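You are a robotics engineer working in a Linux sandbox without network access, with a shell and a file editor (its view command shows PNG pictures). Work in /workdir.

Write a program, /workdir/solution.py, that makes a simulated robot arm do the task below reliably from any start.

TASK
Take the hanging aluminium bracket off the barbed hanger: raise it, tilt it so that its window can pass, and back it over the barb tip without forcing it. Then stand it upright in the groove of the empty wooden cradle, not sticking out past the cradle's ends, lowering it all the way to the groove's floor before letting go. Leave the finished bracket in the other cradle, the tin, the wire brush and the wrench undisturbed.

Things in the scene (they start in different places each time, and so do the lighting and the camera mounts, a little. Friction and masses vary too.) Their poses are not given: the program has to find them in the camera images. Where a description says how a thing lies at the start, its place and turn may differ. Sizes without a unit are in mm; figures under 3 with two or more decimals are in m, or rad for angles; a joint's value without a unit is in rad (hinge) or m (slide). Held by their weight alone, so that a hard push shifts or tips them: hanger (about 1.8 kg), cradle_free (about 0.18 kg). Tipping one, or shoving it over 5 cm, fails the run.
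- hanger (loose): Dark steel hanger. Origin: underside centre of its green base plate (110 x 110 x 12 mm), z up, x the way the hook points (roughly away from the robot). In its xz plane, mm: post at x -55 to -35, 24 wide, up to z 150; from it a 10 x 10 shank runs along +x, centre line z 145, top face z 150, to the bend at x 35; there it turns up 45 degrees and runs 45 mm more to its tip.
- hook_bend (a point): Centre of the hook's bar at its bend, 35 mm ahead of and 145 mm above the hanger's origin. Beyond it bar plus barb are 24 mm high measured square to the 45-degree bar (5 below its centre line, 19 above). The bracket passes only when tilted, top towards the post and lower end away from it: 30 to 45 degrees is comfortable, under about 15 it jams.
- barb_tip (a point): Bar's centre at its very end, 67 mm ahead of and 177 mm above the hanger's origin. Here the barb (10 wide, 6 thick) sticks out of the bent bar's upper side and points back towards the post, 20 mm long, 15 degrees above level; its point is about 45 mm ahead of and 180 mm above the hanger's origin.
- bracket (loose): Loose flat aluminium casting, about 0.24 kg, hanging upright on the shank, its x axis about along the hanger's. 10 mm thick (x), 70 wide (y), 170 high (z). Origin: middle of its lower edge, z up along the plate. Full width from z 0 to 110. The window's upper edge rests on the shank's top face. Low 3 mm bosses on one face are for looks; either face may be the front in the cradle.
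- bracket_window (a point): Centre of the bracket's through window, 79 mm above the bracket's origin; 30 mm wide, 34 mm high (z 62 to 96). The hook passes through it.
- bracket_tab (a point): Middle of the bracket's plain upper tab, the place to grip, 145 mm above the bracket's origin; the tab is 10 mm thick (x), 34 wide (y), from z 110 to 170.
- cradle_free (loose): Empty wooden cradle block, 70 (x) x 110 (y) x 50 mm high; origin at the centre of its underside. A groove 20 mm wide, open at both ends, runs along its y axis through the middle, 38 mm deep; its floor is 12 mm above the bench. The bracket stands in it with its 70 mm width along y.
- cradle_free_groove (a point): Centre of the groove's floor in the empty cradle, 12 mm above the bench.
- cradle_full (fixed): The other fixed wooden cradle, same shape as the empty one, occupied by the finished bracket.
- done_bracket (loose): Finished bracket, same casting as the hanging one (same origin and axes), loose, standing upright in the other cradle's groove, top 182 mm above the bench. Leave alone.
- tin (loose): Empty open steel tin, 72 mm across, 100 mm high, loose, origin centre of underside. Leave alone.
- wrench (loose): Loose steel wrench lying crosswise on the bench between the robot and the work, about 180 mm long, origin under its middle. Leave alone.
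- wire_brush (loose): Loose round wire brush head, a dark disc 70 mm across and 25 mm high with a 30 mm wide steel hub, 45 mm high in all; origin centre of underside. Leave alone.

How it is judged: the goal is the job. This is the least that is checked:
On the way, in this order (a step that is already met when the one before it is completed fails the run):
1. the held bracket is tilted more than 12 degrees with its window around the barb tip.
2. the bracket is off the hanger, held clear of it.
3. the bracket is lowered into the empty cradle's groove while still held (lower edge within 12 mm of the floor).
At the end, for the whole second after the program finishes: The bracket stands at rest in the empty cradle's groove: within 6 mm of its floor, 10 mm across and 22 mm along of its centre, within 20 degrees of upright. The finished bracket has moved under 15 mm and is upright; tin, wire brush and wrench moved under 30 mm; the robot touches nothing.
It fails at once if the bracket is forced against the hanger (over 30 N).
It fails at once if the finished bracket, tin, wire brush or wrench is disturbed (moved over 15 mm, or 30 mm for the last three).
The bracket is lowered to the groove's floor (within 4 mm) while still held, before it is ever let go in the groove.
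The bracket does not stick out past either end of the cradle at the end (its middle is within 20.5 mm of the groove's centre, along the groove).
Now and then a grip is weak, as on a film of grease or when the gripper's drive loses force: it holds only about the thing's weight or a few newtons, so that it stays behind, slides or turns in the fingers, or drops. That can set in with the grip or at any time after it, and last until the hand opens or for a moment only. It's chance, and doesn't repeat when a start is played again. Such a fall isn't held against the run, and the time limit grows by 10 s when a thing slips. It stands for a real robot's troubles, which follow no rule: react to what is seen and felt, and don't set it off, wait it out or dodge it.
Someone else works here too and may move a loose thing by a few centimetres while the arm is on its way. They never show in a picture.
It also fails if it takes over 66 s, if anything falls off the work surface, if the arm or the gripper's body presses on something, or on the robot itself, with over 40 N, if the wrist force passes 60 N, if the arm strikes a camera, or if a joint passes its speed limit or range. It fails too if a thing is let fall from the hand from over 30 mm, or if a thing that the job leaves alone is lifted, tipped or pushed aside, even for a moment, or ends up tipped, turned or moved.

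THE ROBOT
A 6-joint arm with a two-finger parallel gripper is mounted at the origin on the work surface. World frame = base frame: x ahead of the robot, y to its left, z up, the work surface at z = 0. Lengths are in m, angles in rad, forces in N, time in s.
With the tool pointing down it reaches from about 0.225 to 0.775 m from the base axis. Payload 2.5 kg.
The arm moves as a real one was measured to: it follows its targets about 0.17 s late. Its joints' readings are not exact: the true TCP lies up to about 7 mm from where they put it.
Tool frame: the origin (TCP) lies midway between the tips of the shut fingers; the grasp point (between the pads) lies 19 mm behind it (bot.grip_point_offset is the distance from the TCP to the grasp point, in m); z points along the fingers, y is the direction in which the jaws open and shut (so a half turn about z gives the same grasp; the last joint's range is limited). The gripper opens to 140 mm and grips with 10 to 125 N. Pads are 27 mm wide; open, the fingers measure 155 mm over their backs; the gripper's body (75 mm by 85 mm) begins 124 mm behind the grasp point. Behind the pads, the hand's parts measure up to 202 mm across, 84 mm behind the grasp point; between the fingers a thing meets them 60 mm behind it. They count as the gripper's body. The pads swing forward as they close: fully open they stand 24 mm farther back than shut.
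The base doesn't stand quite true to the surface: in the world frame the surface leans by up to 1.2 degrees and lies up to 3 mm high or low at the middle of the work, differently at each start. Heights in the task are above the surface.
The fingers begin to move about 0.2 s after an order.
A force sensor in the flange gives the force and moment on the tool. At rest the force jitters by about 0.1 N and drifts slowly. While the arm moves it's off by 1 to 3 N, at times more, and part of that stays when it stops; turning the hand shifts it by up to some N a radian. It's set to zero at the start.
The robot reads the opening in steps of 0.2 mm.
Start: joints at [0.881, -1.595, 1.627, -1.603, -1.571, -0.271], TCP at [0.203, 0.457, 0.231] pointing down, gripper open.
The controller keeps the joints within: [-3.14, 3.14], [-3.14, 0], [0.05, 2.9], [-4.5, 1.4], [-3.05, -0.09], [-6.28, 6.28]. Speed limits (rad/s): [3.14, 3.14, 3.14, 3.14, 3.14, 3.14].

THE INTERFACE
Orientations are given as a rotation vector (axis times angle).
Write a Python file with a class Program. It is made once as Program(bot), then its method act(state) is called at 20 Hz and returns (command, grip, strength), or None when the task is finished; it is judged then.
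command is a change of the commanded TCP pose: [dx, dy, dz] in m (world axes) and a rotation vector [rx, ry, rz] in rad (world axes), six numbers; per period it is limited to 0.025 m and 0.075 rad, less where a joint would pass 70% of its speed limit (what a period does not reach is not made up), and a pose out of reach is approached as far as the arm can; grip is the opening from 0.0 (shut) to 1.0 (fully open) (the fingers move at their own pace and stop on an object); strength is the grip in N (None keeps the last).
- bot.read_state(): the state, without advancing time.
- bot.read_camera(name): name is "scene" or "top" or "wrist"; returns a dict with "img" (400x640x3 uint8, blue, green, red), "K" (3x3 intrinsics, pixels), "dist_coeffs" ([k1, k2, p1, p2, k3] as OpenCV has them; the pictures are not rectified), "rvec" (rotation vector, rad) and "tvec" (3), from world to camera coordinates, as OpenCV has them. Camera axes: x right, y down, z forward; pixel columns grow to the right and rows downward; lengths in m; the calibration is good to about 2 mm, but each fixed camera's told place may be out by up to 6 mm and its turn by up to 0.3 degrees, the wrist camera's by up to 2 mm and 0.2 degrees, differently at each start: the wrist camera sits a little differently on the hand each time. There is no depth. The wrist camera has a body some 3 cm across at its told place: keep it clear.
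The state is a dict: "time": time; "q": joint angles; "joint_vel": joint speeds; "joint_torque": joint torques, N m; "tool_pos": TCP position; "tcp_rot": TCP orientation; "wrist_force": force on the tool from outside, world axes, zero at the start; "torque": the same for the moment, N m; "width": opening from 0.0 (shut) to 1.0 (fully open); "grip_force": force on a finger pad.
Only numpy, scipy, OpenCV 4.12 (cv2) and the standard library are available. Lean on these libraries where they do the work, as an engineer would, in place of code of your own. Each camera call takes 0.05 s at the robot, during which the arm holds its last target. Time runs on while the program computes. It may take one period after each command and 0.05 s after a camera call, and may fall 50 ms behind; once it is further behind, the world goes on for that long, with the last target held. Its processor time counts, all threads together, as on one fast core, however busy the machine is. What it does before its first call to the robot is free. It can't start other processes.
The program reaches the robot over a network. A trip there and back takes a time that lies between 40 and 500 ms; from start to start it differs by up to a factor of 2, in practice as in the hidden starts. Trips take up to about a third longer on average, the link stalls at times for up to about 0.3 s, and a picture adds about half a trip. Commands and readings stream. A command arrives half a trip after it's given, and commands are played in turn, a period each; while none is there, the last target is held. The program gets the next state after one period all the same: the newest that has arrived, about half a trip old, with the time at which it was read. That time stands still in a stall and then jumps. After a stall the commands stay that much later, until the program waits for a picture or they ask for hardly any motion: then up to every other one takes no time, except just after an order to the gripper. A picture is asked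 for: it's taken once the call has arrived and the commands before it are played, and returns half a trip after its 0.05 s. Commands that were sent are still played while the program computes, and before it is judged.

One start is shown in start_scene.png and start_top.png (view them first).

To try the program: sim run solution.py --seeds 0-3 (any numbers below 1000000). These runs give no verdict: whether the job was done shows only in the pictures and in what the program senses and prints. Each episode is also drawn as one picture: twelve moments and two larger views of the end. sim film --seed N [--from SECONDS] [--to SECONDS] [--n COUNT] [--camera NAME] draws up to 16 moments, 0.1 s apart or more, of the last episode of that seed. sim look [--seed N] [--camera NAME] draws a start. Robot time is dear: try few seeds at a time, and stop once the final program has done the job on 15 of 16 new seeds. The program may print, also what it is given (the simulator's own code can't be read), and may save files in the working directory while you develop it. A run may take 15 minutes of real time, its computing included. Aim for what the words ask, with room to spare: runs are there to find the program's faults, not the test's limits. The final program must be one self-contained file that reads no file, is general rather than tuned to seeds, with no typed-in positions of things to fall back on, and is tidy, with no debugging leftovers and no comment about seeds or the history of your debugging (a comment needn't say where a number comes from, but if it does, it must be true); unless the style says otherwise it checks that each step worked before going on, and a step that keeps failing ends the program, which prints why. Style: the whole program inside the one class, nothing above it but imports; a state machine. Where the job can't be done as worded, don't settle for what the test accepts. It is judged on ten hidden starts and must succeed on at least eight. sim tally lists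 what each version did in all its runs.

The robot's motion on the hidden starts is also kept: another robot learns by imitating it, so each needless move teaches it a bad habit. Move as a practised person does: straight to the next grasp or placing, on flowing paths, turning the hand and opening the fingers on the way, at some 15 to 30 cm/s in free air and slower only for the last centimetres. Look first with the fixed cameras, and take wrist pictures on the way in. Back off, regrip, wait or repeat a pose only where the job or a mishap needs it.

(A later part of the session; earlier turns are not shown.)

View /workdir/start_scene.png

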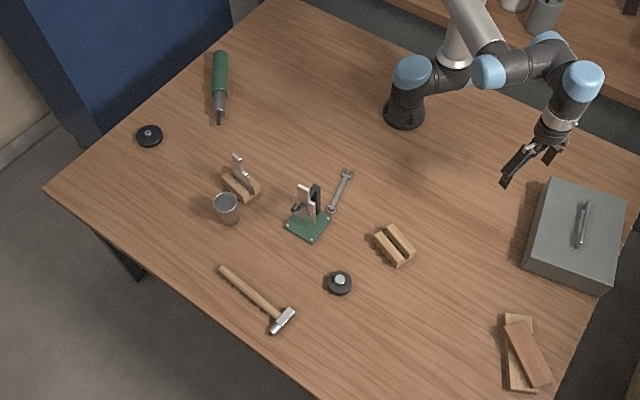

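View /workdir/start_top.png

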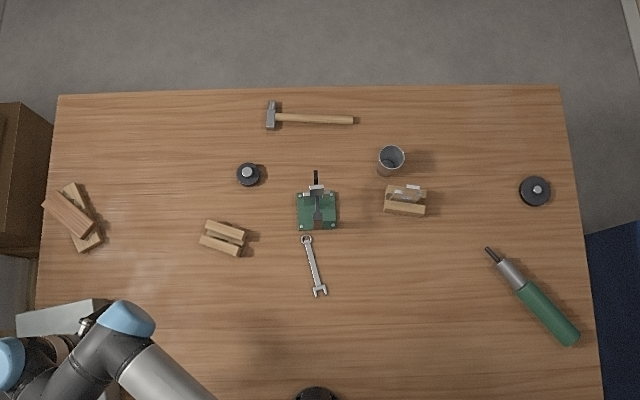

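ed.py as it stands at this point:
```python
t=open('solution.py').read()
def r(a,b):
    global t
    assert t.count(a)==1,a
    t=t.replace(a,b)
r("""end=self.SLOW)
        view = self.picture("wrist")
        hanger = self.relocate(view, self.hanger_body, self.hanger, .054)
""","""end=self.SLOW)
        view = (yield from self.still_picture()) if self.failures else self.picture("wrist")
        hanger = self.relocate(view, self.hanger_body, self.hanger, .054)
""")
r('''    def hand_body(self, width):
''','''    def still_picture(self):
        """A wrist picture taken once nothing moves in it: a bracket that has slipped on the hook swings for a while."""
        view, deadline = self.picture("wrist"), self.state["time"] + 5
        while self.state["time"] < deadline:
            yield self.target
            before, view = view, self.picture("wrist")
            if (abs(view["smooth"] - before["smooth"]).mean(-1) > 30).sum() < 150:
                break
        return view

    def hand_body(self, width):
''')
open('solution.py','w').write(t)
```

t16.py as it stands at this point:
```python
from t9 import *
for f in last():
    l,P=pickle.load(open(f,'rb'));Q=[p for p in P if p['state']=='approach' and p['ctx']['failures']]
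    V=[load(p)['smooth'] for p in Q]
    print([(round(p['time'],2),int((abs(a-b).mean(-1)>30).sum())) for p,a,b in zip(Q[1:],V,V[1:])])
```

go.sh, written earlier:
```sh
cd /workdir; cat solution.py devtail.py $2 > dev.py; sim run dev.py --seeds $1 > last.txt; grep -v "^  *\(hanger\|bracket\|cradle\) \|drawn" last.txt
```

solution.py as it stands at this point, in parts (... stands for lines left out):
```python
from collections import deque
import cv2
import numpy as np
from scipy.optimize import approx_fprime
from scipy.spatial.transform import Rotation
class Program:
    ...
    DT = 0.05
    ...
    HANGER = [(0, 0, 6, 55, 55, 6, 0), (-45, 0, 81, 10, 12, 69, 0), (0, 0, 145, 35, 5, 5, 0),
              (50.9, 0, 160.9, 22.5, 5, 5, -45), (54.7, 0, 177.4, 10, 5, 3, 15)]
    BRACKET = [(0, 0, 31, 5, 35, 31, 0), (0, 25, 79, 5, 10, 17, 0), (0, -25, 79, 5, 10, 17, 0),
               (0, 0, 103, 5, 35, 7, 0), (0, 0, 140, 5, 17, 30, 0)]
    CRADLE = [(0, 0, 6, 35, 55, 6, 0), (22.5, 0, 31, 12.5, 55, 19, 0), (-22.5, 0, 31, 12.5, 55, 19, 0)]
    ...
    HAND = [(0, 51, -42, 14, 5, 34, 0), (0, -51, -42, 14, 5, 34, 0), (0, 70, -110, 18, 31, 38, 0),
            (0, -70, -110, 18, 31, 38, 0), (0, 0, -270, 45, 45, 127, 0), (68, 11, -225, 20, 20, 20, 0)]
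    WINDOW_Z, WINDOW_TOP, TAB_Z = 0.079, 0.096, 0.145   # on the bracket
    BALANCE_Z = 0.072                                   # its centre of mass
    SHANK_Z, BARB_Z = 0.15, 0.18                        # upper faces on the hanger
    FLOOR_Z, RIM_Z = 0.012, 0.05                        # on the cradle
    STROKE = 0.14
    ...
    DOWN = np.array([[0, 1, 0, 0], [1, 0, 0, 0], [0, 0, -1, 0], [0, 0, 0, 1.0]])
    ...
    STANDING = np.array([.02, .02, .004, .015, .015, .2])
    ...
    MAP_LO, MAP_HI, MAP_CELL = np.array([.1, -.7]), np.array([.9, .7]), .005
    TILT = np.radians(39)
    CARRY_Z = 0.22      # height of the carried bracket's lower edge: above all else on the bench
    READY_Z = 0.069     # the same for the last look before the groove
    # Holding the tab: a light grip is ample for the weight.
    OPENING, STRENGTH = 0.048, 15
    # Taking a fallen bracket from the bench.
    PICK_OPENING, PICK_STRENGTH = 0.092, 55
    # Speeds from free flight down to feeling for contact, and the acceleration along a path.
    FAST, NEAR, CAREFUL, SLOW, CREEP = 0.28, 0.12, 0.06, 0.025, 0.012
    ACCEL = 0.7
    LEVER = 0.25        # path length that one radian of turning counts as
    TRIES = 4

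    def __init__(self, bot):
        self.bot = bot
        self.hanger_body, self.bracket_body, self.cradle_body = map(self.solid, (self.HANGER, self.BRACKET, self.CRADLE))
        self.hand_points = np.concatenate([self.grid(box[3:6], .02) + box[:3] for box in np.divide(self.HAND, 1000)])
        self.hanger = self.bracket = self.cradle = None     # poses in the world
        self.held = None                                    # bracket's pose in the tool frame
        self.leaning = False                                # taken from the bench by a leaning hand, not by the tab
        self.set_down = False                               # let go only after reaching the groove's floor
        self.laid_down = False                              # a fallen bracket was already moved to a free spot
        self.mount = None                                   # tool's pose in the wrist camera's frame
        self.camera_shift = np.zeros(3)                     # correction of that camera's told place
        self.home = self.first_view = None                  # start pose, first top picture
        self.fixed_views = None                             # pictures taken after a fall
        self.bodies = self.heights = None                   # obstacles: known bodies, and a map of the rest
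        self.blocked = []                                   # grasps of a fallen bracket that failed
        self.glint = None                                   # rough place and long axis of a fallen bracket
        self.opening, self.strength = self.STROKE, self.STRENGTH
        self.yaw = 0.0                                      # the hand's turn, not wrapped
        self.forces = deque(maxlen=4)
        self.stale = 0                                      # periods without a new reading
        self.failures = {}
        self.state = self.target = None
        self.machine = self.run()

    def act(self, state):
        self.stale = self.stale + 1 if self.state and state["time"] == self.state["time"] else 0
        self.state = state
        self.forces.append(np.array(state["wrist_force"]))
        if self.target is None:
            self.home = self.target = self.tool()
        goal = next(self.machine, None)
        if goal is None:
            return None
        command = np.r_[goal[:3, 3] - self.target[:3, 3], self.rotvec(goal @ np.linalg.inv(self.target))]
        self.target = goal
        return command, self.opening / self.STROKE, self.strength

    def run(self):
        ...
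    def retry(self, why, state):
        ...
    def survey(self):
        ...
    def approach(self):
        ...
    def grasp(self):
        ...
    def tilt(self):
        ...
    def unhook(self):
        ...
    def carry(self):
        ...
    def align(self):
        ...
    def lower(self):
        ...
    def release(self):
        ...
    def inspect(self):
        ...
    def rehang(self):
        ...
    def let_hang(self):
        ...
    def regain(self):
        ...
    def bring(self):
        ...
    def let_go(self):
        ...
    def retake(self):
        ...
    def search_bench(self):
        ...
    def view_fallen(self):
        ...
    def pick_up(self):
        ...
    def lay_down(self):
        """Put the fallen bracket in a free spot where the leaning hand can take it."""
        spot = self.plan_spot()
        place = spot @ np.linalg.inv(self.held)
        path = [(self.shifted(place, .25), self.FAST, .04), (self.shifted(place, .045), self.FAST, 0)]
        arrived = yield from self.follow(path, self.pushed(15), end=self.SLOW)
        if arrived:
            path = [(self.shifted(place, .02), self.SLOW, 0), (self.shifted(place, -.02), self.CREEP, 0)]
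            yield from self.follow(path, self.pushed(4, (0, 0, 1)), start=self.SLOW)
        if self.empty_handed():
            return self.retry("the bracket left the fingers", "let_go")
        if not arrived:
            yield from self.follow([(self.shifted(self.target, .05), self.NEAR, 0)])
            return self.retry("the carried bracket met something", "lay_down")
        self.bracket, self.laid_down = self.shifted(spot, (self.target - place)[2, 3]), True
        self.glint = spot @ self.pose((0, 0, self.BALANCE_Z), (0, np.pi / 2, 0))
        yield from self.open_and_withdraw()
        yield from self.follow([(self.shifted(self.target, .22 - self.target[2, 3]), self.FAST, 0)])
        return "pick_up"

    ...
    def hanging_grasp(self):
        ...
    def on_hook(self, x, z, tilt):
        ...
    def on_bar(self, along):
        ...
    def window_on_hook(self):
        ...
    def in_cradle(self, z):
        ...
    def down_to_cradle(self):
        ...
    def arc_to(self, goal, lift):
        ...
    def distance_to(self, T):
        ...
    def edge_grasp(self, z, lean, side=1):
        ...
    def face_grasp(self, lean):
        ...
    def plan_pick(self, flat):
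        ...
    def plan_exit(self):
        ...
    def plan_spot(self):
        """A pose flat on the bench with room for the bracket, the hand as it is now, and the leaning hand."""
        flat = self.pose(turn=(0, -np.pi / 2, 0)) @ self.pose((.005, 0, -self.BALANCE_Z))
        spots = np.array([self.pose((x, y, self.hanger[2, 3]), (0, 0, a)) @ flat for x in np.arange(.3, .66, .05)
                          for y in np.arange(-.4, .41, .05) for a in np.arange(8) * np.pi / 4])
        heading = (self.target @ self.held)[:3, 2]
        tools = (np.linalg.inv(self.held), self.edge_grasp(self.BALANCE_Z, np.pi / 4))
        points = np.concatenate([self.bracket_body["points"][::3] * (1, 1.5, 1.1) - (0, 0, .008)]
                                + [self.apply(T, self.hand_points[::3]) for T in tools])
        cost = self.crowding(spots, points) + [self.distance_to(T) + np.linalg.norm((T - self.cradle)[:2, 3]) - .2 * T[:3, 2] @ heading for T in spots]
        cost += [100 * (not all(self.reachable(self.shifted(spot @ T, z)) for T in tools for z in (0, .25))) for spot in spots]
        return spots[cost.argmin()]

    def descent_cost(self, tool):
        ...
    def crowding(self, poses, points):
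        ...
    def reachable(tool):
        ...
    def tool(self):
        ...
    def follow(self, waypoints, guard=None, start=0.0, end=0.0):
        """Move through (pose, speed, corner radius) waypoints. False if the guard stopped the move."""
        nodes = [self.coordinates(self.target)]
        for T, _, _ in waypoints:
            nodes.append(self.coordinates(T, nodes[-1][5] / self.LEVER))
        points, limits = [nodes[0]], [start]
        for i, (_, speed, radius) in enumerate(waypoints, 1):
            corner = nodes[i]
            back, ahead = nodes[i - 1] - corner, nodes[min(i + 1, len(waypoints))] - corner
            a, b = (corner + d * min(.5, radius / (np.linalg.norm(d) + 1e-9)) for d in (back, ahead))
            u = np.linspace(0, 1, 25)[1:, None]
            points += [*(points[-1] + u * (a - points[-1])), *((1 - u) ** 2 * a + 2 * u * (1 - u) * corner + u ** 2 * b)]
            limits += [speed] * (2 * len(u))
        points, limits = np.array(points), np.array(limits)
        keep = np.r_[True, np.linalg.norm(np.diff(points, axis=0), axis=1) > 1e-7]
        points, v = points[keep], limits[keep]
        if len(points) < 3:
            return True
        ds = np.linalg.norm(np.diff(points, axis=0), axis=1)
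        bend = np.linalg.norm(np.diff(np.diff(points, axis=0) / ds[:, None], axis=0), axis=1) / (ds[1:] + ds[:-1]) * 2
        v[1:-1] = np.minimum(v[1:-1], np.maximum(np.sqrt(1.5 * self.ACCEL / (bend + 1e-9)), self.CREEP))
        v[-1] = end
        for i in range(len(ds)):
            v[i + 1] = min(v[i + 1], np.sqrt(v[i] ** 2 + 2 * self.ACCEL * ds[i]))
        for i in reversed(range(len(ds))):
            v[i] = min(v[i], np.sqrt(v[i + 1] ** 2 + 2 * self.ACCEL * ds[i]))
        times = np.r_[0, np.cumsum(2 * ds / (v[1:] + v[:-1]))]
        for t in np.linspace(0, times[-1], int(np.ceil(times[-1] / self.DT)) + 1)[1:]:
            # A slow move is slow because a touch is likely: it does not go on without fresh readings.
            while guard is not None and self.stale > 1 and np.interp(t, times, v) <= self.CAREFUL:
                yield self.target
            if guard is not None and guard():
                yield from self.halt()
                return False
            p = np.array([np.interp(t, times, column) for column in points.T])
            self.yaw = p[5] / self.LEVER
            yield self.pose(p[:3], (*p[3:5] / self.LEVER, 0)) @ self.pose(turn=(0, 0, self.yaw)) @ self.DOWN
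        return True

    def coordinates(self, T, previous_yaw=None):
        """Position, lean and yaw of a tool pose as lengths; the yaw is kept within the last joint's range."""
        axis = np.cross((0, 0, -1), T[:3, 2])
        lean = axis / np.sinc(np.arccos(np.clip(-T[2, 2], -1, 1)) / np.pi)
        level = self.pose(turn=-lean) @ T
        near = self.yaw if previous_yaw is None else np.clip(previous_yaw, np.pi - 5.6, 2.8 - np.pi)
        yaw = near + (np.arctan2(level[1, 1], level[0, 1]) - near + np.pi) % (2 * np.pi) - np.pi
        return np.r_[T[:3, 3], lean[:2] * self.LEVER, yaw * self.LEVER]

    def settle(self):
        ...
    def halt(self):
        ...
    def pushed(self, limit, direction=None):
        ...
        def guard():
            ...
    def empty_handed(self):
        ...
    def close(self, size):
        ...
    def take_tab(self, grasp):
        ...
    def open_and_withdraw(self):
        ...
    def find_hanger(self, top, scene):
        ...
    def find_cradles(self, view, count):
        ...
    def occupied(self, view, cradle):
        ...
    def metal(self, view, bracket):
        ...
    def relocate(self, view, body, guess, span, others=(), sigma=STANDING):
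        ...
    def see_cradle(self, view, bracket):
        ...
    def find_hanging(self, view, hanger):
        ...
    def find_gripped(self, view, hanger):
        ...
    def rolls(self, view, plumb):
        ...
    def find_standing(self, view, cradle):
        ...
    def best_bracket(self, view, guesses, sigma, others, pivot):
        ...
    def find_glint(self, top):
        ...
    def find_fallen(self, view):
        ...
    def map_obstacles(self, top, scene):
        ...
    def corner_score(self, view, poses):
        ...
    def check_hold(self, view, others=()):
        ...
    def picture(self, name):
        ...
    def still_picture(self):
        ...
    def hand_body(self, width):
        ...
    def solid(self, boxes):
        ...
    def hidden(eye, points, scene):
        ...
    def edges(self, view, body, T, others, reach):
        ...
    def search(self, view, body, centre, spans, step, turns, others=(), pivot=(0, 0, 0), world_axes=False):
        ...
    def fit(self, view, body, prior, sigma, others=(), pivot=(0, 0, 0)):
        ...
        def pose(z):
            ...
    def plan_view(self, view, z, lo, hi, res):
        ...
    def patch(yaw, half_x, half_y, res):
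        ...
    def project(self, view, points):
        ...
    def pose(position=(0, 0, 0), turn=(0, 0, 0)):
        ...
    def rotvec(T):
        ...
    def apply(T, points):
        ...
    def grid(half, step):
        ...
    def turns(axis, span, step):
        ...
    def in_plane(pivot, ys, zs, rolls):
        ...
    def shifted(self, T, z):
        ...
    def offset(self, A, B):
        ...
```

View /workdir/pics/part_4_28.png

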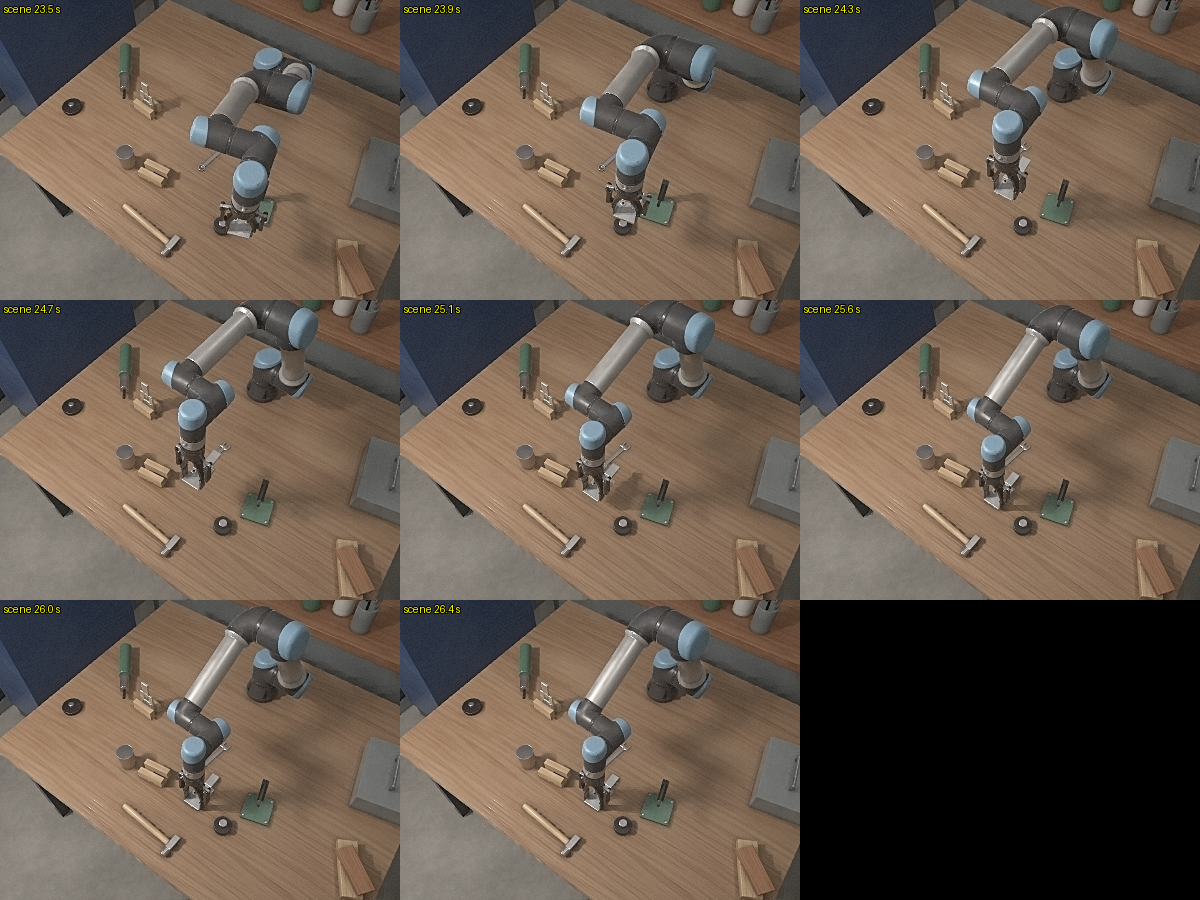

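```bash
cd /workdir && cat > drop5.py <<'E'
Dev=Program
class Program(Dev):
    def act(s,st):
        r=super().act(st)
        if r is None:return r
        if s.name=='lay_down':print('%.2f'%st['time'],np.round(np.array(st['tool_pos'])*1e3,1),np.round(s.target[2,3]*1e3,1),np.round(st['wrist_force'],1),np.round(st['torque'],2),round(st['width']*140,1),round(st['grip_force']),s.opening)
        if 6.2838<st['time']<6.7838:return r[0],.014/.14,r[2]
        return r
E
bash go.sh 28 drop5.py | cut -c1-200
```

```text
seed 28: ran (14.6 s, 0.38 s of it while the program computed)
  peaks (forces smoothed over 0.04 s; joint_speed as a share of its limit): {'wrist_N': 14.43, 'joint_speed': 0.56}
  printed:
    /workdir/data/r1799216113.1796_6547.pk
    [0.0] survey
    [0.0] approach
    [2.6] grasp
    [4.0] tilt
    [5.4] unhook
    [6.5] carry
    [9.8] align
    [9.8] lower
    [11.9] release
    [13.1] inspect
    END done
1 run
```

```bash
cd /workdir && sed -i 's/if 6.2838<st\[.time.\]<6.7838:return r\[0\],.014/if 6.2838<st["time"]<7.0:return r[0],.014/' drop5.py && cat >> drop5.py <<'E'
    def plan_pick(s,flat):
        if s.laid_down or not flat:return super().plan_pick(flat)
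        o=[s.bracket@s.edge_grasp(z,0,side) for z in(.072,.05,.025) for side in(1,-1)]
        return min(o,key=s.descent_cost),None
E
bash go.sh 28 drop5.py | cut -c1-200
```

```text
seed 28: ran (14.47 s, 0.41 s of it while the program computed)
  peaks (forces smoothed over 0.04 s; joint_speed as a share of its limit): {'wrist_N': 9.49, 'joint_speed': 0.58}
  printed:
    /workdir/data/r1799216136.0195_845.pk
    [0.0] survey
    [0.0] approach
    [2.6] grasp
    [4.0] tilt
    [5.4] unhook
    [6.5] carry
    [9.8] align
    [9.8] lower
    [11.8] release
    [13.0] inspect
    END done
1 run
```

```bash
cd /workdir && sed -i 's/if 6.2838<st\["time"\]<7.0:return r\[0\],.014/if 6.9<st["time"]<7.3:return r[0],.025/' drop5.py && bash go.sh 28 drop5.py | cut -c1-200
```

```text
seed 28: ran (47.17 s, 2.46 s of it while the program computed)
  peaks (forces smoothed over 0.04 s; joint_speed as a share of its limit): {'wrist_N': 24.69, 'joint_speed': 0.56}
  printed:
    /workdir/data/r1799216157.6485_5309.pk
    [0.0] survey
    [0.0] approach
    [2.6] grasp
    [4.0] tilt
    [5.4] unhook
    [6.5] carry
    7.8 s: the carried bracket slipped or met something
    [7.8] regain
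    [7.8] let_go
    [7.8] search_bench
    [10.8] view_fallen
    [13.8] pick_up
    [24.2] lay_down
    24.20 [711.1 382.  231.4] 259.9 [-0.5  1.1 -1.3] [-0.11  0.01 -0.03] 66.5 59 0.0
    24.67 [710.  381.6 259.3] 259.9 [-1.3  1.3 -2.7] [-0.12  0.02 -0.03] 66.5 59 0.0
    24.72 [710.  381.6 259.4] 259.8 [-0.7  1.6 -2.3] [-0.04 -0.02 -0.03] 66.5 59 0.0
    24.77 [709.8 381.  259.4] 259.7 [-1.2  2.2 -2.7] [ 0.01  0.01 -0.04] 66.5 59 0.0
    24.82 [709.6 379.6 259.4] 259.6 [-1.2  1.8 -2.8] [-0.04  0.01 -0.03] 66.5 59 0.0
    24.87 [709.2 377.5 259.3] 259.5 [-0.5  1.7 -2.4] [-0.08  0.01 -0.04] 66.5 59 0.0
    24.92 [708.8 375.  259.4] 259.3 [-0.4  2.5 -2.4] [-0.02  0.01 -0.04] 66.5 59 0.0
    24.97 [708.2 371.6 259.3] 259.0 [-0.2  2.3 -2.7] [ 0.04 -0.   -0.04] 66.5 59 0.0
    25.02 [707.5 367.  259.2] 258.8 [-0.5  2.8 -2.1] [ 0.04 -0.01 -0.05] 66.5 59 0.0
    25.07 [706.5 360.9 259.1] 258.6 [-1.4  2.5 -2.6] [ 0.06 -0.01 -0.03] 66.5 59 0.0
    25.11 [705.4 354.6 259.1] 258.3 [-2.1  2.2 -2.1] [ 0.04 -0.   -0.04] 66.5 59 0.0
    25.17 [703.7 344.3 259. ] 258.1 [-1.3  2.1 -3.3] [ 0.   -0.01 -0.05] 66.5 59 0.0
    25.22 [702.  334.4 258.9] 257.8 [-0.3  1.9 -3. ] [-0.02 -0.01 -0.04] 66.5 59 0.0
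    25.26 [700.5 325.7 258.7] 257.6 [-1.1  2.4 -3.8] [-0.07 -0.   -0.04] 66.5 59 0.0
    25.32 [698.2 313.  258.5] 257.3 [-0.4  1.7 -2.6] [-0.08  0.   -0.05] 66.5 59 0.0
    25.37 [696.2 301.9 258.3] 257.1 [-1.7  1.7 -2.7] [-0.09 -0.   -0.05] 66.5 59 0.0
    25.42 [694.2 290.6 258.1] 256.9 [-1.9  1.1 -3.3] [-0.09  0.   -0.04] 66.5 59 0.0
    25.47 [692.1 279.3 257.8] 256.6 [-1.6  1.3 -2.9] [-0.1  -0.01 -0.05] 66.5 59 0.0
    25.51 [690.4 269.9 257.6] 256.4 [-0.8  1.4 -3.1] [-0.1  -0.   -0.05] 66.5 59 0.0
    25.57 [687.9 256.7 257.3] 256.1 [-0.8  0.8 -2.8] [-0.09 -0.03 -0.04] 66.5 59 0.0
    25.62 [685.9 245.4 257. ] 255.9 [-1.5  0.8 -2.4] [-0.09 -0.01 -0.04] 66.5 59 0.0
    25.67 [683.8 234.  256.8] 255.6 [-1.7  2.2 -1.9] [-0.08 -0.02 -0.04] 66.5 59 0.0
    25.71 [682.1 224.6 256.5] 255.4 [-1.6  1.6 -2.1] [-0.09 -0.02 -0.04] 66.5 59 0.0
    25.77 [679.7 211.4 256.2] 255.2 [-1.7  2.3 -2.7] [-0.08 -0.02 -0.05] 66.5 59 0.0
    25.81 [677.9 201.9 256. ] 254.9 [-1.9  2.3 -2.6] [-0.07 -0.03 -0.04] 66.5 59 0.0
    25.87 [675.5 188.7 255.7] 254.7 [-2.1  1.6 -1.4] [-0.08 -0.03 -0.05] 66.5 59 0.0
    25.91 [673.8 179.3 255.5] 254.4 [-2.6  1.7 -1.9] [-0.09 -0.04 -0.07] 66.5 59 0.0
    25.97 [671.4 166.  255.2] 254.2 [-1.3  1.6 -2.3] [-0.07 -0.03 -0.05] 66.5 59 0.0
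    26.02 [669.3 154.7 254.9] 254.0 [-1.2  1.6 -2.8] [-0.07 -0.04 -0.03] 66.5 59 0.0
    26.07 [667.3 143.4 254.7] 253.7 [-0.5  1.9 -3.1] [-0.07 -0.04 -0.05] 66.5 59 0.0
    26.12 [665.2 132.1 254.4] 253.2 [-1.5  1.3 -3. ] [-0.07 -0.04 -0.04] 66.5 59 0.0
    26.17 [663.2 120.7 254.2] 250.9 [-2.1  0.4 -3.8] [-0.07 -0.05 -0.04] 66.5 59 0.0
    26.22 [661.1 109.5 254. ] 246.6 [-2.  -0.3 -2.7] [-0.08 -0.04 -0.05] 66.5 59 0.0
    26.27 [659.1  98.4 253.6] 240.6 [-1.4  0.6 -3.3] [-0.13 -0.05 -0.04] 66.5 59 0.0
    26.32 [657.3  87.9 252.9] 232.7 [-1.4  0.2 -2.6] [-0.17 -0.04 -0.03] 66.5 59 0.0
    26.37 [655.6  78.5 251.2] 222.4 [-1.2 -0.5 -2.1] [-0.22 -0.04 -0.04] 66.5 59 0.0
    26.42 [654.2  70.3 248.2] 210.0 [-0.8 -0.6 -1.4] [-0.23 -0.02 -0.05] 66.5 59 0.0
    26.47 [653.   63.7 243.6] 196.3 [-2.2  0.1 -1.1] [-0.23 -0.02 -0.04] 66.5 59 0.0
    26.52 [652.1  58.6 237.2] 182.4 [-1.9 -0.5 -1.1] [-0.24 -0.02 -0.05] 66.5 59 0.0
    26.57 [651.5  55.  228.8] 168.5 [-1.9  0.2 -1.1] [-0.21 -0.02 -0.03] 66.5 59 0.0
    26.62 [651.2  52.7 218.5] 154.6 [-2.3  0.  -0.9] [-0.17 -0.03 -0.04] 66.5 59 0.0
    26.67 [651.   51.4 206.7] 140.6 [-1.6  0.6 -2. ] [-0.1  -0.05 -0.04] 66.5 59 0.0
    26.72 [650.9  50.7 194. ] 126.7 [-1.2  0.9 -1.2] [-0.08 -0.05 -0.03] 66.5 59 0.0
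    26.77 [650.8  50.3 180.7] 112.8 [-1.6  0.5 -2.3] [-0.07 -0.06 -0.04] 66.5 59 0.0
    26.82 [650.8  50.1 167.1] 99.0 [-2.6  1.4 -2.5] [-0.06 -0.05 -0.03] 66.5 59 0.0
    26.87 [650.7  50.  153.4] 86.6 [-2.2  0.9 -2.9] [-0.04 -0.07 -0.06] 66.5 59 0.0
    26.91 [650.7  49.9 141.8] 75.8 [-2.1  1.  -1.9] [-0.05 -0.07 -0.04] 66.5 59 0.0
    26.96 [650.7  49.9 127.9] 66.8 [-2.5  1.6 -1.7] [-0.05 -0.06 -0.03] 66.5 59 0.0
    27.02 [650.6  49.9 112.1] 59.7 [-1.6  0.9 -2.9] [-0.05 -0.07 -0.04] 66.5 59 0.0
    27.07 [650.5  49.9  99.2] 54.2 [-0.9  1.5 -3.9] [-0.05 -0.07 -0.04] 66.5 59 0.0
    27.12 [650.3  49.9  87.6] 51.0 [-1.7  0.5 -4.1] [-0.04 -0.07 -0.04] 66.5 59 0.0
    27.16 [650.2  49.9  78.9] 47.9 [-1.3 -0.1 -3.5] [-0.04 -0.07 -0.04] 66.5 59 0.0
    27.22 [650.   50.   68.7] 46.7 [-1.   0.5 -3.1] [-0.04 -0.06 -0.05] 66.5 59 0.0
    27.27 [649.9  50.   61.8] 45.4 [-1.8  0.2 -2.8] [-0.06 -0.05 -0.05] 66.5 59 0.0
    27.32 [649.8  50.   56.4] 44.2 [-2.1  0.6 -2.9] [-0.04 -0.07 -0.04] 66.5 59 0.0
    27.37 [649.7  50.   52.4] 42.9 [-1.4  0.5 -3.2] [-0.05 -0.06 -0.04] 66.5 59 0.0
    27.42 [649.7  50.   49.5] 41.7 [-1.6  0.4 -3.2] [-0.04 -0.07 -0.05] 66.5 59 0.0
    27.47 [649.8  50.   47.4] 40.5 [-1.5  0.6 -2.7] [-0.06 -0.07 -0.05] 66.5 59 0.0
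    27.52 [649.8  50.   45.7] 39.2 [-1.1  0.5 -2.5] [-0.03 -0.05 -0.04] 66.5 59 0.0
    27.57 [649.8  50.   44.1] 38.0 [-1.4  0.6 -2.4] [-0.05 -0.05 -0.03] 66.5 59 0.0
    27.62 [649.8  50.   42.7] 36.7 [-1.6  0.7 -2.5] [-0.04 -0.07 -0.03] 66.5 59 0.0
    27.67 [649.8  50.   41.4] 35.5 [-1.6  0.9 -1.9] [-0.05 -0.07 -0.04] 66.5 59 0.0
    27.72 [649.8  50.   40.1] 34.2 [-1.8  0.8 -2.6] [-0.06 -0.05 -0.04] 66.5 59 0.0
    27.76 [649.9  50.   39.1] 33.0 [-1.6  0.7 -2.5] [-0.05 -0.08 -0.04] 66.5 59 0.0
    27.82 [649.9  50.   37.6] 31.8 [-1.7  1.1 -2.5] [-0.05 -0.06 -0.05] 66.5 59 0.0
    27.87 [649.9  50.   36.4] 30.5 [-1.8  1.1 -2. ] [-0.05 -0.06 -0.05] 66.5 59 0.0
    27.92 [649.9  50.   35.1] 29.3 [-1.8  1.  -2.5] [-0.06 -0.07 -0.05] 66.5 59 0.0
    27.97 [649.9  50.   33.9] 28.0 [-1.4  1.  -1.9] [-0.05 -0.05 -0.04] 66.5 59 0.0
    28.02 [649.9  50.   32.6] 26.8 [-1.6  0.9 -1.7] [-0.06 -0.07 -0.04] 66.5 59 0.0
    28.07 [649.9  50.   31.4] 25.5 [-1.2  0.2 -2.4] [-0.04 -0.07 -0.03] 66.5 59 0.0
    28.12 [649.9  50.   30.2] 24.3 [-1.3  0.7 -2.3] [-0.04 -0.06 -0.04] 66.5 59 0.0
    28.17 [649.9  50.   28.9] 23.1 [-1.4  0.6 -2.1] [-0.05 -0.06 -0.04] 66.5 59 0.0
    28.22 [649.9  50.   27.7] 22.1 [-1.7  0.7 -2.2] [-0.05 -0.05 -0.04] 66.5 59 0.0
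    28.27 [649.9  50.   26.4] 21.2 [-1.4  1.  -2.3] [-0.05 -0.06 -0.03] 66.5 59 0.0
    28.32 [649.9  50.   25.2] 20.6 [-1.5  0.7 -2.4] [-0.05 -0.04 -0.04] 66.5 59 0.0
    28.37 [649.8  50.   24. ] 20.0 [-1.7  0.9 -2.6] [-0.05 -0.06 -0.04] 66.5 59 0.0
    28.42 [649.8  50.   22.9] 19.4 [-1.9  0.9 -2.1] [-0.04 -0.06 -0.05] 66.5 59 0.0
    28.46 [649.8  50.   22.1] 18.8 [-1.4  1.2 -2.6] [-0.04 -0.07 -0.04] 66.5 59 0.0
    28.52 [649.8  50.   21.1] 18.2 [-1.7  0.8 -2.8] [-0.04 -0.07 -0.03] 66.5 59 0.0
    28.56 [649.8  50.   20.5] 17.6 [-1.8  0.7 -2.3] [-0.04 -0.07 -0.03] 66.5 59 0.0
    28.62 [649.8  50.   19.8] 17.0 [-1.7  1.  -2.4] [-0.05 -0.06 -0.05] 66.5 59 0.0
    28.67 [649.9  50.   19.1] 16.4 [-1.7  1.4 -2.5] [-0.05 -0.06 -0.05] 66.5 59 0.0
    28.72 [649.8  50.   18.5] 15.8 [-1.3  1.2 -2.6] [-0.05 -0.06 -0.05] 66.5 59 0.0
    28.77 [649.8  50.   17.9] 15.2 [-1.9  0.7 -2.5] [-0.05 -0.06 -0.03] 66.5 59 0.0
    28.81 [649.8  50.   17.4] 14.6 [-1.1  1.2 -2.5] [-0.06 -0.06 -0.04] 66.5 59 0.0
    28.87 [649.8  50.   16.7] 14.0 [-1.4  1.  -2.5] [-0.06 -0.05 -0.05] 66.5 59 0.0
    28.92 [649.8  50.   16.1] 13.4 [-1.5  0.8 -2. ] [-0.05 -0.07 -0.05] 66.5 59 0.0
    28.97 [649.8  50.   15.5] 12.9 [-1.7  0.8 -2.6] [-0.05 -0.06 -0.05] 66.5 59 0.0
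    29.02 [649.8  50.   14.9] 12.3 [-1.3  1.  -2.4] [-0.06 -0.06 -0.04] 66.5 59 0.0
    29.07 [649.8  50.   14.3] 11.7 [-1.5  1.  -2.6] [-0.05 -0.07 -0.04] 66.5 59 0.0
    29.12 [649.8  50.   13.7] 11.1 [-1.4  0.7 -2.3] [-0.05 -0.04 -0.03] 66.5 59 0.0
    29.17 [649.8  50.   13.1] 10.5 [-1.6  0.4 -2.3] [-0.05 -0.07 -0.04] 66.5 59 0.0
    29.22 [649.8  50.   12.5] 9.9 [-1.4  0.6 -2.6] [-0.05 -0.06 -0.03] 66.5 59 0.0
    29.27 [649.8  50.   11.9] 9.3 [-1.3  0.7 -2.5] [-0.05 -0.05 -0.04] 66.5 59 0.0
    29.31 [649.8  50.   11.4] 8.7 [-2.   1.  -2.2] [-0.06 -0.07 -0.05] 66.5 59 0.0
    29.37 [649.8  50.   10.7] 8.1 [-1.5  0.8 -2.3] [-0.05 -0.05 -0.04] 66.5 59 0.0
    29.42 [649.8  50.   10.1] 7.5 [-1.5  0.8 -2.3] [-0.05 -0.06 -0.04] 66.5 59 0.0
    29.46 [649.9  50.    9.7] 6.9 [-1.1  0.6 -2.5] [-0.06 -0.06 -0.05] 66.5 59 0.0
    29.52 [649.9  50.    9. ] 6.3 [-1.5  0.6 -1.1] [ 0.   -0.01 -0.03] 66.5 59 0.0
    29.57 [649.9  50.    8.5] 5.7 [-2.4  0.2 -0.1] [0.1  0.08 0.01] 66.5 59 0.0
    29.62 [650.  50.   8.] 8.0 [-4.2  0.2  5.6] [0.16 0.45 0.03] 66.5 60 0.0
    29.67 [650.3  50.    7.8] 8.0 [-4.3  0.4  9.8] [0.28 0.54 0.04] 66.5 60 0.092
    29.72 [650.6  50.    7.7] 8.0 [-5.   0.7 13.5] [0.32 0.68 0.05] 66.5 60 0.092
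    29.77 [650.6  50.    7.8] 8.0 [-3.2  0.6  7.9] [0.26 0.15 0.02] 66.5 60 0.092
    29.82 [650.5  50.    7.9] 8.0 [-0.9  0.8  3.3] [ 0.26 -0.42 -0.07] 66.5 60 0.092
    29.87 [650.4  50.    8. ] 8.0 [-0.5  0.8  1.8] [ 0.27 -0.43 -0.1 ] 66.5 59 0.092
    29.91 [650.3  50.    8.1] 8.0 [-1.   0.6  1.5] [ 0.28 -0.37 -0.1 ] 66.5 59 0.092
    29.96 [650.1  50.    8. ] 9.6 [-1.9  1.2  0.4] [-0.05 -0.02 -0.04] 76.4 0 0.092
    30.02 [650.   50.    7.9] 11.4 [-1.7  0.8  0.6] [-0.05 -0.04 -0.04] 90.3 0 0.092
    30.07 [650.  50.   8.] 15.5 [-1.7  0.6  0.4] [-0.05 -0.04 -0.04] 92.0 0 0.092
    30.12 [649.9  50.    8.3] 21.3 [-1.8  0.6  0.2] [-0.04 -0.03 -0.03] 92.0 0 0.092
    30.16 [649.9  50.    8.9] 28.7 [-1.7  0.7 -0.1] [-0.04 -0.05 -0.03] 92.0 0 0.092
    30.22 [649.8  50.   10.8] 37.8 [-1.5  1.4 -0.6] [-0.05 -0.05 -0.04] 92.0 0 0.092
    30.27 [649.8  50.   13.7] 48.2 [-2.2  0.4 -0.5] [-0.04 -0.06 -0.05] 92.0 0 0.092
    30.32 [649.8  50.   18.1] 57.3 [-1.7  0.8 -0.7] [-0.04 -0.05 -0.03] 92.0 0 0.092
    30.37 [649.8  50.   24.1] 64.7 [-2.2  1.  -0.2] [-0.04 -0.04 -0.05] 92.0 0 0.092
    30.42 [649.9  50.   31.5] 70.5 [-1.4  0.9 -0.5] [-0.04 -0.06 -0.05] 92.0 0 0.092
    30.47 [650.1  49.9  39.9] 74.6 [-0.5  0.9 -0.2] [-0.04 -0.04 -0.04] 92.0 0 0.092
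    30.52 [650.2  49.9  48.5] 76.4 [-1.8  0.4  0.6] [-0.04 -0.06 -0.05] 92.0 0 0.092
    30.57 [650.3  49.9  56.3] 78.0 [-1.6  1.1  1.8] [-0.04 -0.05 -0.05] 92.0 0 0.092
    30.61 [650.4  49.9  62. ] 80.2 [-1.6  1.   1.3] [-0.04 -0.04 -0.05] 92.0 0 0.092
    30.67 [650.4  49.9  68.2] 82.3 [-1.3  1.   0.7] [-0.03 -0.04 -0.04] 92.0 0 0.092
    30.72 [650.3  49.9  72. ] 85.4 [-1.1  0.7  0.9] [-0.04 -0.04 -0.04] 92.0 0 0.092
    30.77 [650.2  49.9  74.9] 90.9 [-1.5  1.1  0.5] [-0.05 -0.04 -0.05] 92.0 0 0.092
    30.82 [650.1  49.9  77.4] 98.1 [-1.6  1.1  0.1] [-0.05 -0.04 -0.04] 92.0 0 0.092
    30.87 [650.1  49.9  79.9] 106.8 [-1.6  0.6 -0.1] [-0.03 -0.06 -0.05] 92.0 0 0.092
    30.92 [649.9  50.   82.8] 117.2 [-1.6  1.2 -1.1] [-0.04 -0.05 -0.04] 92.0 0 0.092
    30.97 [649.9  50.   86.9] 129.1 [-2.   0.6 -1.5] [-0.04 -0.05 -0.04] 92.0 0 0.092
    31.02 [649.9  50.   92.5] 142.3 [-1.3  1.  -1.1] [-0.04 -0.05 -0.03] 92.0 0 0.092
    31.07 [649.9  50.   99.5] 155.7 [-1.8  0.6 -1.4] [-0.04 -0.05 -0.04] 92.0 0 0.092
    31.11 [650.   49.9 106.6] 168.9 [-1.4  1.  -1.2] [-0.04 -0.04 -0.05] 92.0 0 0.092
    31.17 [650.1  49.9 118.2] 180.8 [-2.1  0.9 -1. ] [-0.05 -0.04 -0.04] 92.0 0 0.092
    31.22 [650.2  49.9 129.6] 191.2 [-1.4  0.2 -1.3] [-0.04 -0.04 -0.03] 92.0 0 0.092
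    31.27 [650.4  49.9 141.9] 199.9 [-0.6  0.3  0. ] [-0.04 -0.05 -0.04] 92.0 0 0.092
    31.31 [650.5  49.9 152.3] 207.1 [-0.6  1.1  0.5] [-0.05 -0.04 -0.05] 92.0 0 0.092
    31.37 [650.6  49.9 166.6] 212.6 [-1.8  0.8  0.4] [-0.05 -0.06 -0.05] 92.0 0 0.092
    31.42 [650.7  49.9 177.9] 215.7 [-2.  -0.1 -0.2] [-0.03 -0.05 -0.04] 92.0 0 0.092
    31.46 [650.7  49.9 186.4] 217.8 [-2.1  0.9 -0.1] [-0.03 -0.06 -0.03] 92.0 0 0.092
    31.52 [650.6  49.9 196.7] 220.0 [-2.   0.7  0.6] [-0.04 -0.05 -0.05] 92.0 0 0.092
    [31.6] pick_up
    [38.2] bring
    [41.6] align
    [41.6] lower
    [44.5] release
    [45.6] inspect
    END done
1 run
```

```bash
cd /workdir && sim film --seed 31 --from 36.0 --to 37.8 --n 6 --camera wrist; ls -t pics | head -4
```

```text
picture: /workdir/pics/part_5_31.png
part_5_31.png
film_79_28.png
film_78_28.png
film_77_28.png
```

View /workdir/pics/part_5_31.png

View /workdir/pics/film_76_28.png

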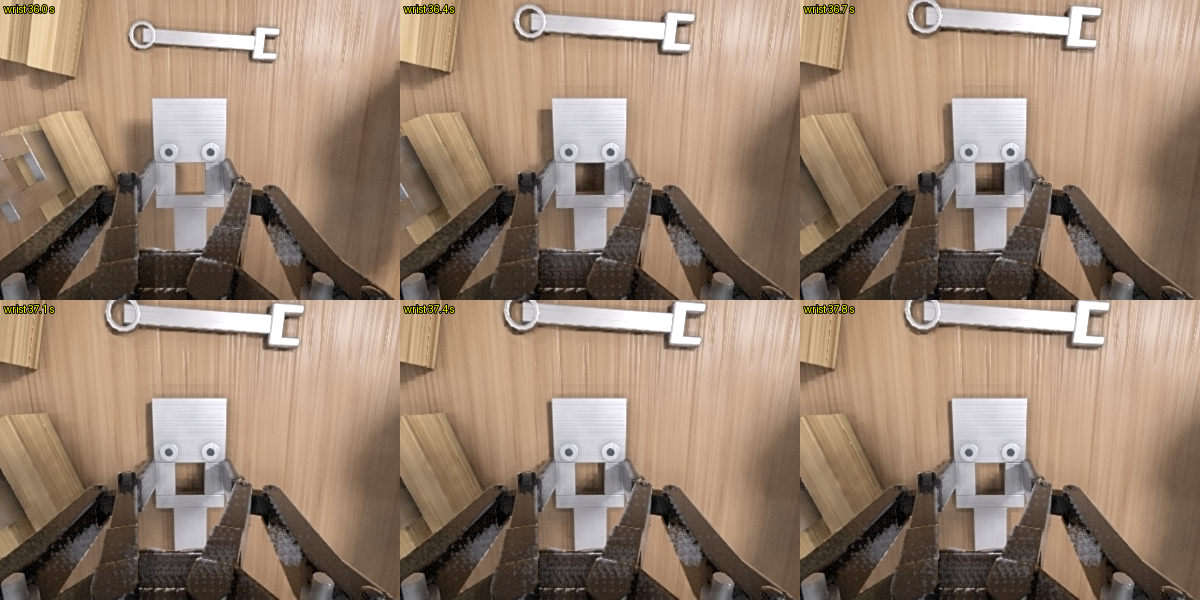

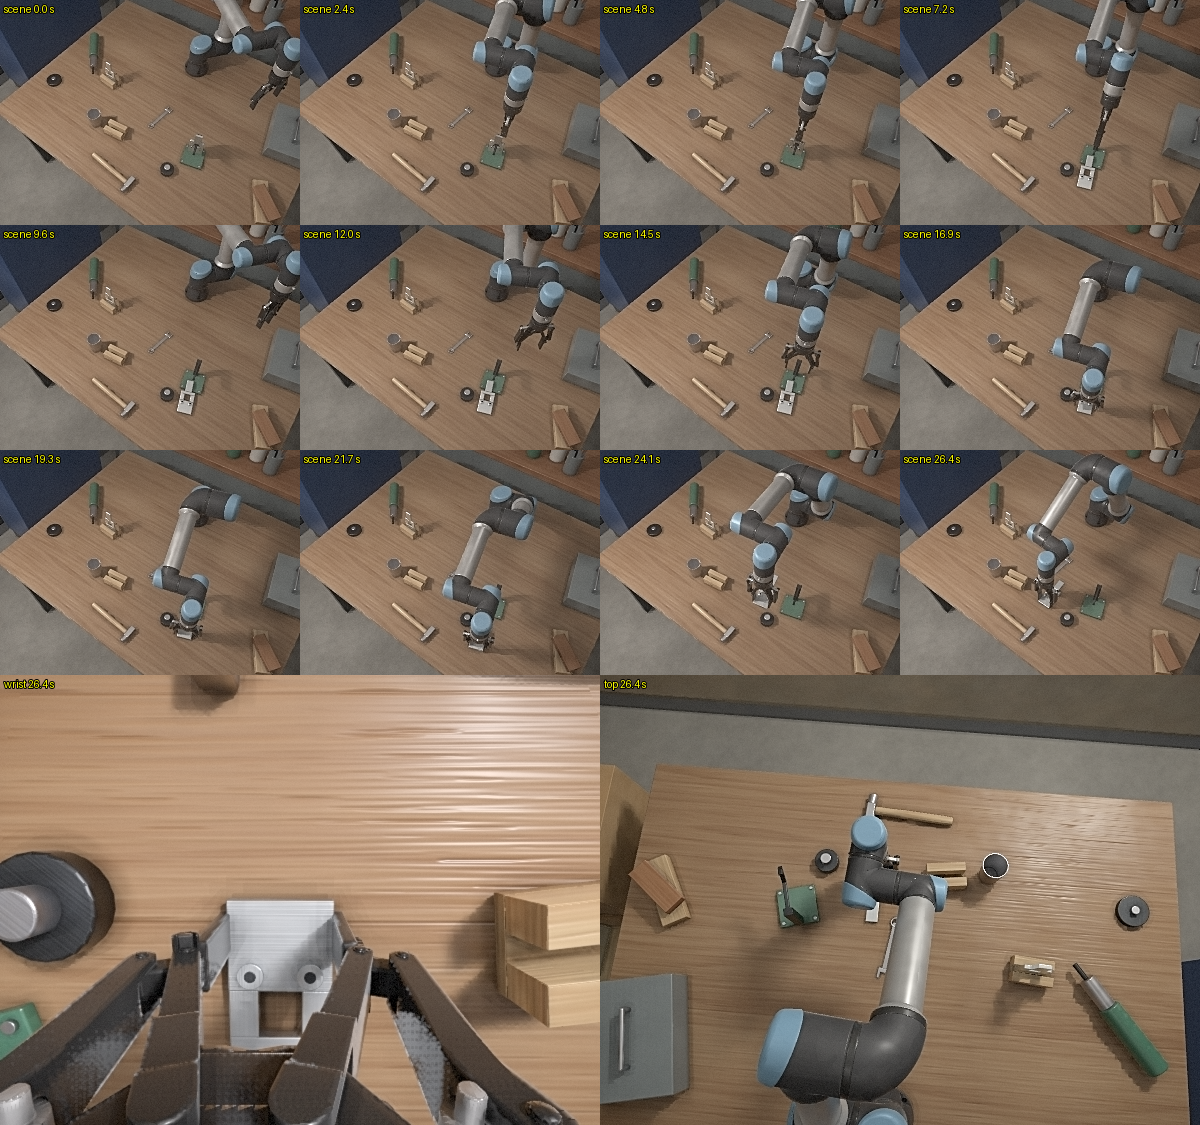

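```bash
cd /workdir && cat > ed.py <<'E'
t=open('solution.py').read()
def r(a,b):
    global t
    assert t.count(a)==1,a
    t=t.replace(a,b)
r("0.28, 0.12, 0.06, 0.025, 0.012","0.28, 0.12, 0.06, 0.021, 0.009")
r("""            # A slow move is slow because a touch is likely: it does not go on without fresh readings.
            while guard is not None and self.stale > 1 and np.interp(t, times, v) <= self.CAREFUL:
                yield self.target
""","""            # A slow move is slow because a touch is likely: its target does not run far ahead of the readings.
            for _ in range(10 if guard is not None and np.interp(t, times, v) <= self.CAREFUL else 0):
                if guard() or not self.trailing():
                    break
                yield self.target
""")
r('''    def coordinates(self, T''','''    def trailing(self):
        """Whether the arm is last heard of farther behind its target than its usual delay explains."""
        goal = self.target[:3, 3]
        return np.linalg.norm(goal - self.state["tool_pos"]) > np.linalg.norm(goal - self.trail[0]) + .001

    def coordinates(self, T''')
r("""        self.stale = 0 ""","""        self.trail = deque(maxlen=8)                        # the target's places before its latest moves
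        self.stale = 0 """)
r("""            self.home = self.target = self.tool()
""","""            self.home = self.target = self.tool()
            self.trail.append(self.home[:3, 3])
""")
r("""        self.target = goal
""","""        if command[:3].any():
            self.trail.append(self.target[:3, 3])
        self.target = goal
""")
r("(self.shifted(place, .045), self.FAST, 0)]","(self.shifted(place, .045), self.FAST, 0)]")
r("[(self.shifted(place, .02), self.SLOW, 0), (self.shifted(place, -.02), self.CREEP, 0)]","[(self.shifted(place, .028), self.SLOW, 0), (self.shifted(place, 0), self.CREEP, 0)]")
r("for x in np.arange(.3, .66, .05)","for x in np.arange(.35, .66, .05)")
open('solution.py','w').write(t)
E
python3 ed.py; cat > drop4.py <<'E'
Dev=Program
class Program(Dev):
    t0=None
    def act(s,st):
        r=super().act(st)
        if r is None:return r
        if s.name=='unhook' and s.t0 is None:s.t0=st['time']+np.random.default_rng().uniform(.1,.35);print('drop at',s.t0)
        if s.t0 and s.t0<st['time']<s.t0+.4:return r[0],.02/.14,r[2]
        return r
E
bash go.sh 33-35 drop4.py | cut -c1-200; python3 t16.py
```

```text
seed 33: ran (17.83 s, 0.45 s of it while the program computed)
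  peaks (forces smoothed over 0.04 s; joint_speed as a share of its limit): {'wrist_N': 55.85, 'joint_speed': 0.48}; upsets: ['cradle_free was moved 18 mm at 11.2 s']
  printed:
    /workdir/data/r1799216302.6510_3139.pk
    [0.0] survey
    [0.0] approach
    [4.1] grasp
    [5.6] tilt
    [7.3] unhook
    drop at 7.610064883438593
    [8.6] carry
    [11.3] align
    [11.3] lower
    12.1 s: the bracket did not reach the middle of the groove's floor
    [12.1] align
    [12.1] lower
    [15.0] release
    [16.2] inspect
    END done
seed 34: ran (29.12 s, 0.63 s of it while the program computed)
  peaks (forces smoothed over 0.04 s; joint_speed as a share of its limit): {'wrist_N': 14.04, 'joint_speed': 0.5}
  printed:
    /workdir/data/r1799216302.6145_6631.pk
    [0.0] survey
    [0.0] approach
    [2.3] grasp
    [3.7] tilt
    [5.4] unhook
    drop at 5.5668156142636285
    6.2 s: the bracket caught on the barb or slipped
    [6.2] rehang
    [6.9] let_hang
    [7.8] approach
    [14.0] grasp
    [16.6] tilt
    [18.3] unhook
    [19.7] carry
    [23.6] align
    [23.6] lower
    [26.4] release
    [27.6] inspect
    END done
seed 35: ran (24.75 s, 0.68 s of it while the program computed)
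  peaks (forces smoothed over 0.04 s; joint_speed as a share of its limit): {'wrist_N': 11.69, 'joint_speed': 0.41}; upsets: ['cradle_free was moved 22 mm at 19.0 s']
  printed:
    /workdir/data/r1799216302.6510_7595.pk
    [0.0] survey
    [0.0] approach
    [4.1] grasp
    [5.6] tilt
    [7.2] unhook
    drop at 7.389600955550126
    7.8 s: the bracket caught on the barb or slipped
    [7.8] rehang
    [9.4] let_hang
    [10.3] approach
    [11.3] grasp
    [12.9] tilt
    [14.5] unhook
    [16.0] carry
    [19.4] align
    [19.4] lower
    [22.1] release
    [23.2] inspect
    END done
3 run
[]
[(9.07, 5534), (9.25, 3402), (9.45, 3571), (9.65, 3131), (9.84, 218), (10.04, 2951), (10.23, 3538), (10.45, 3156), (10.63, 875), (10.82, 2528), (11.03, 3318), (11.22, 3123), (11.42, 1625), (11.62, 1850), (11.81, 3176), (12.01, 3282), (12.2, 2652), (12.41, 617), (12.61, 2002), (12.8, 3027), (12.99, 3145), (13.2, 2520), (13.39, 809), (13.58, 1816), (13.78, 2717), (13.97, 2933)]
[(10.92, 5208), (11.1, 197), (11.27, 1)]
```

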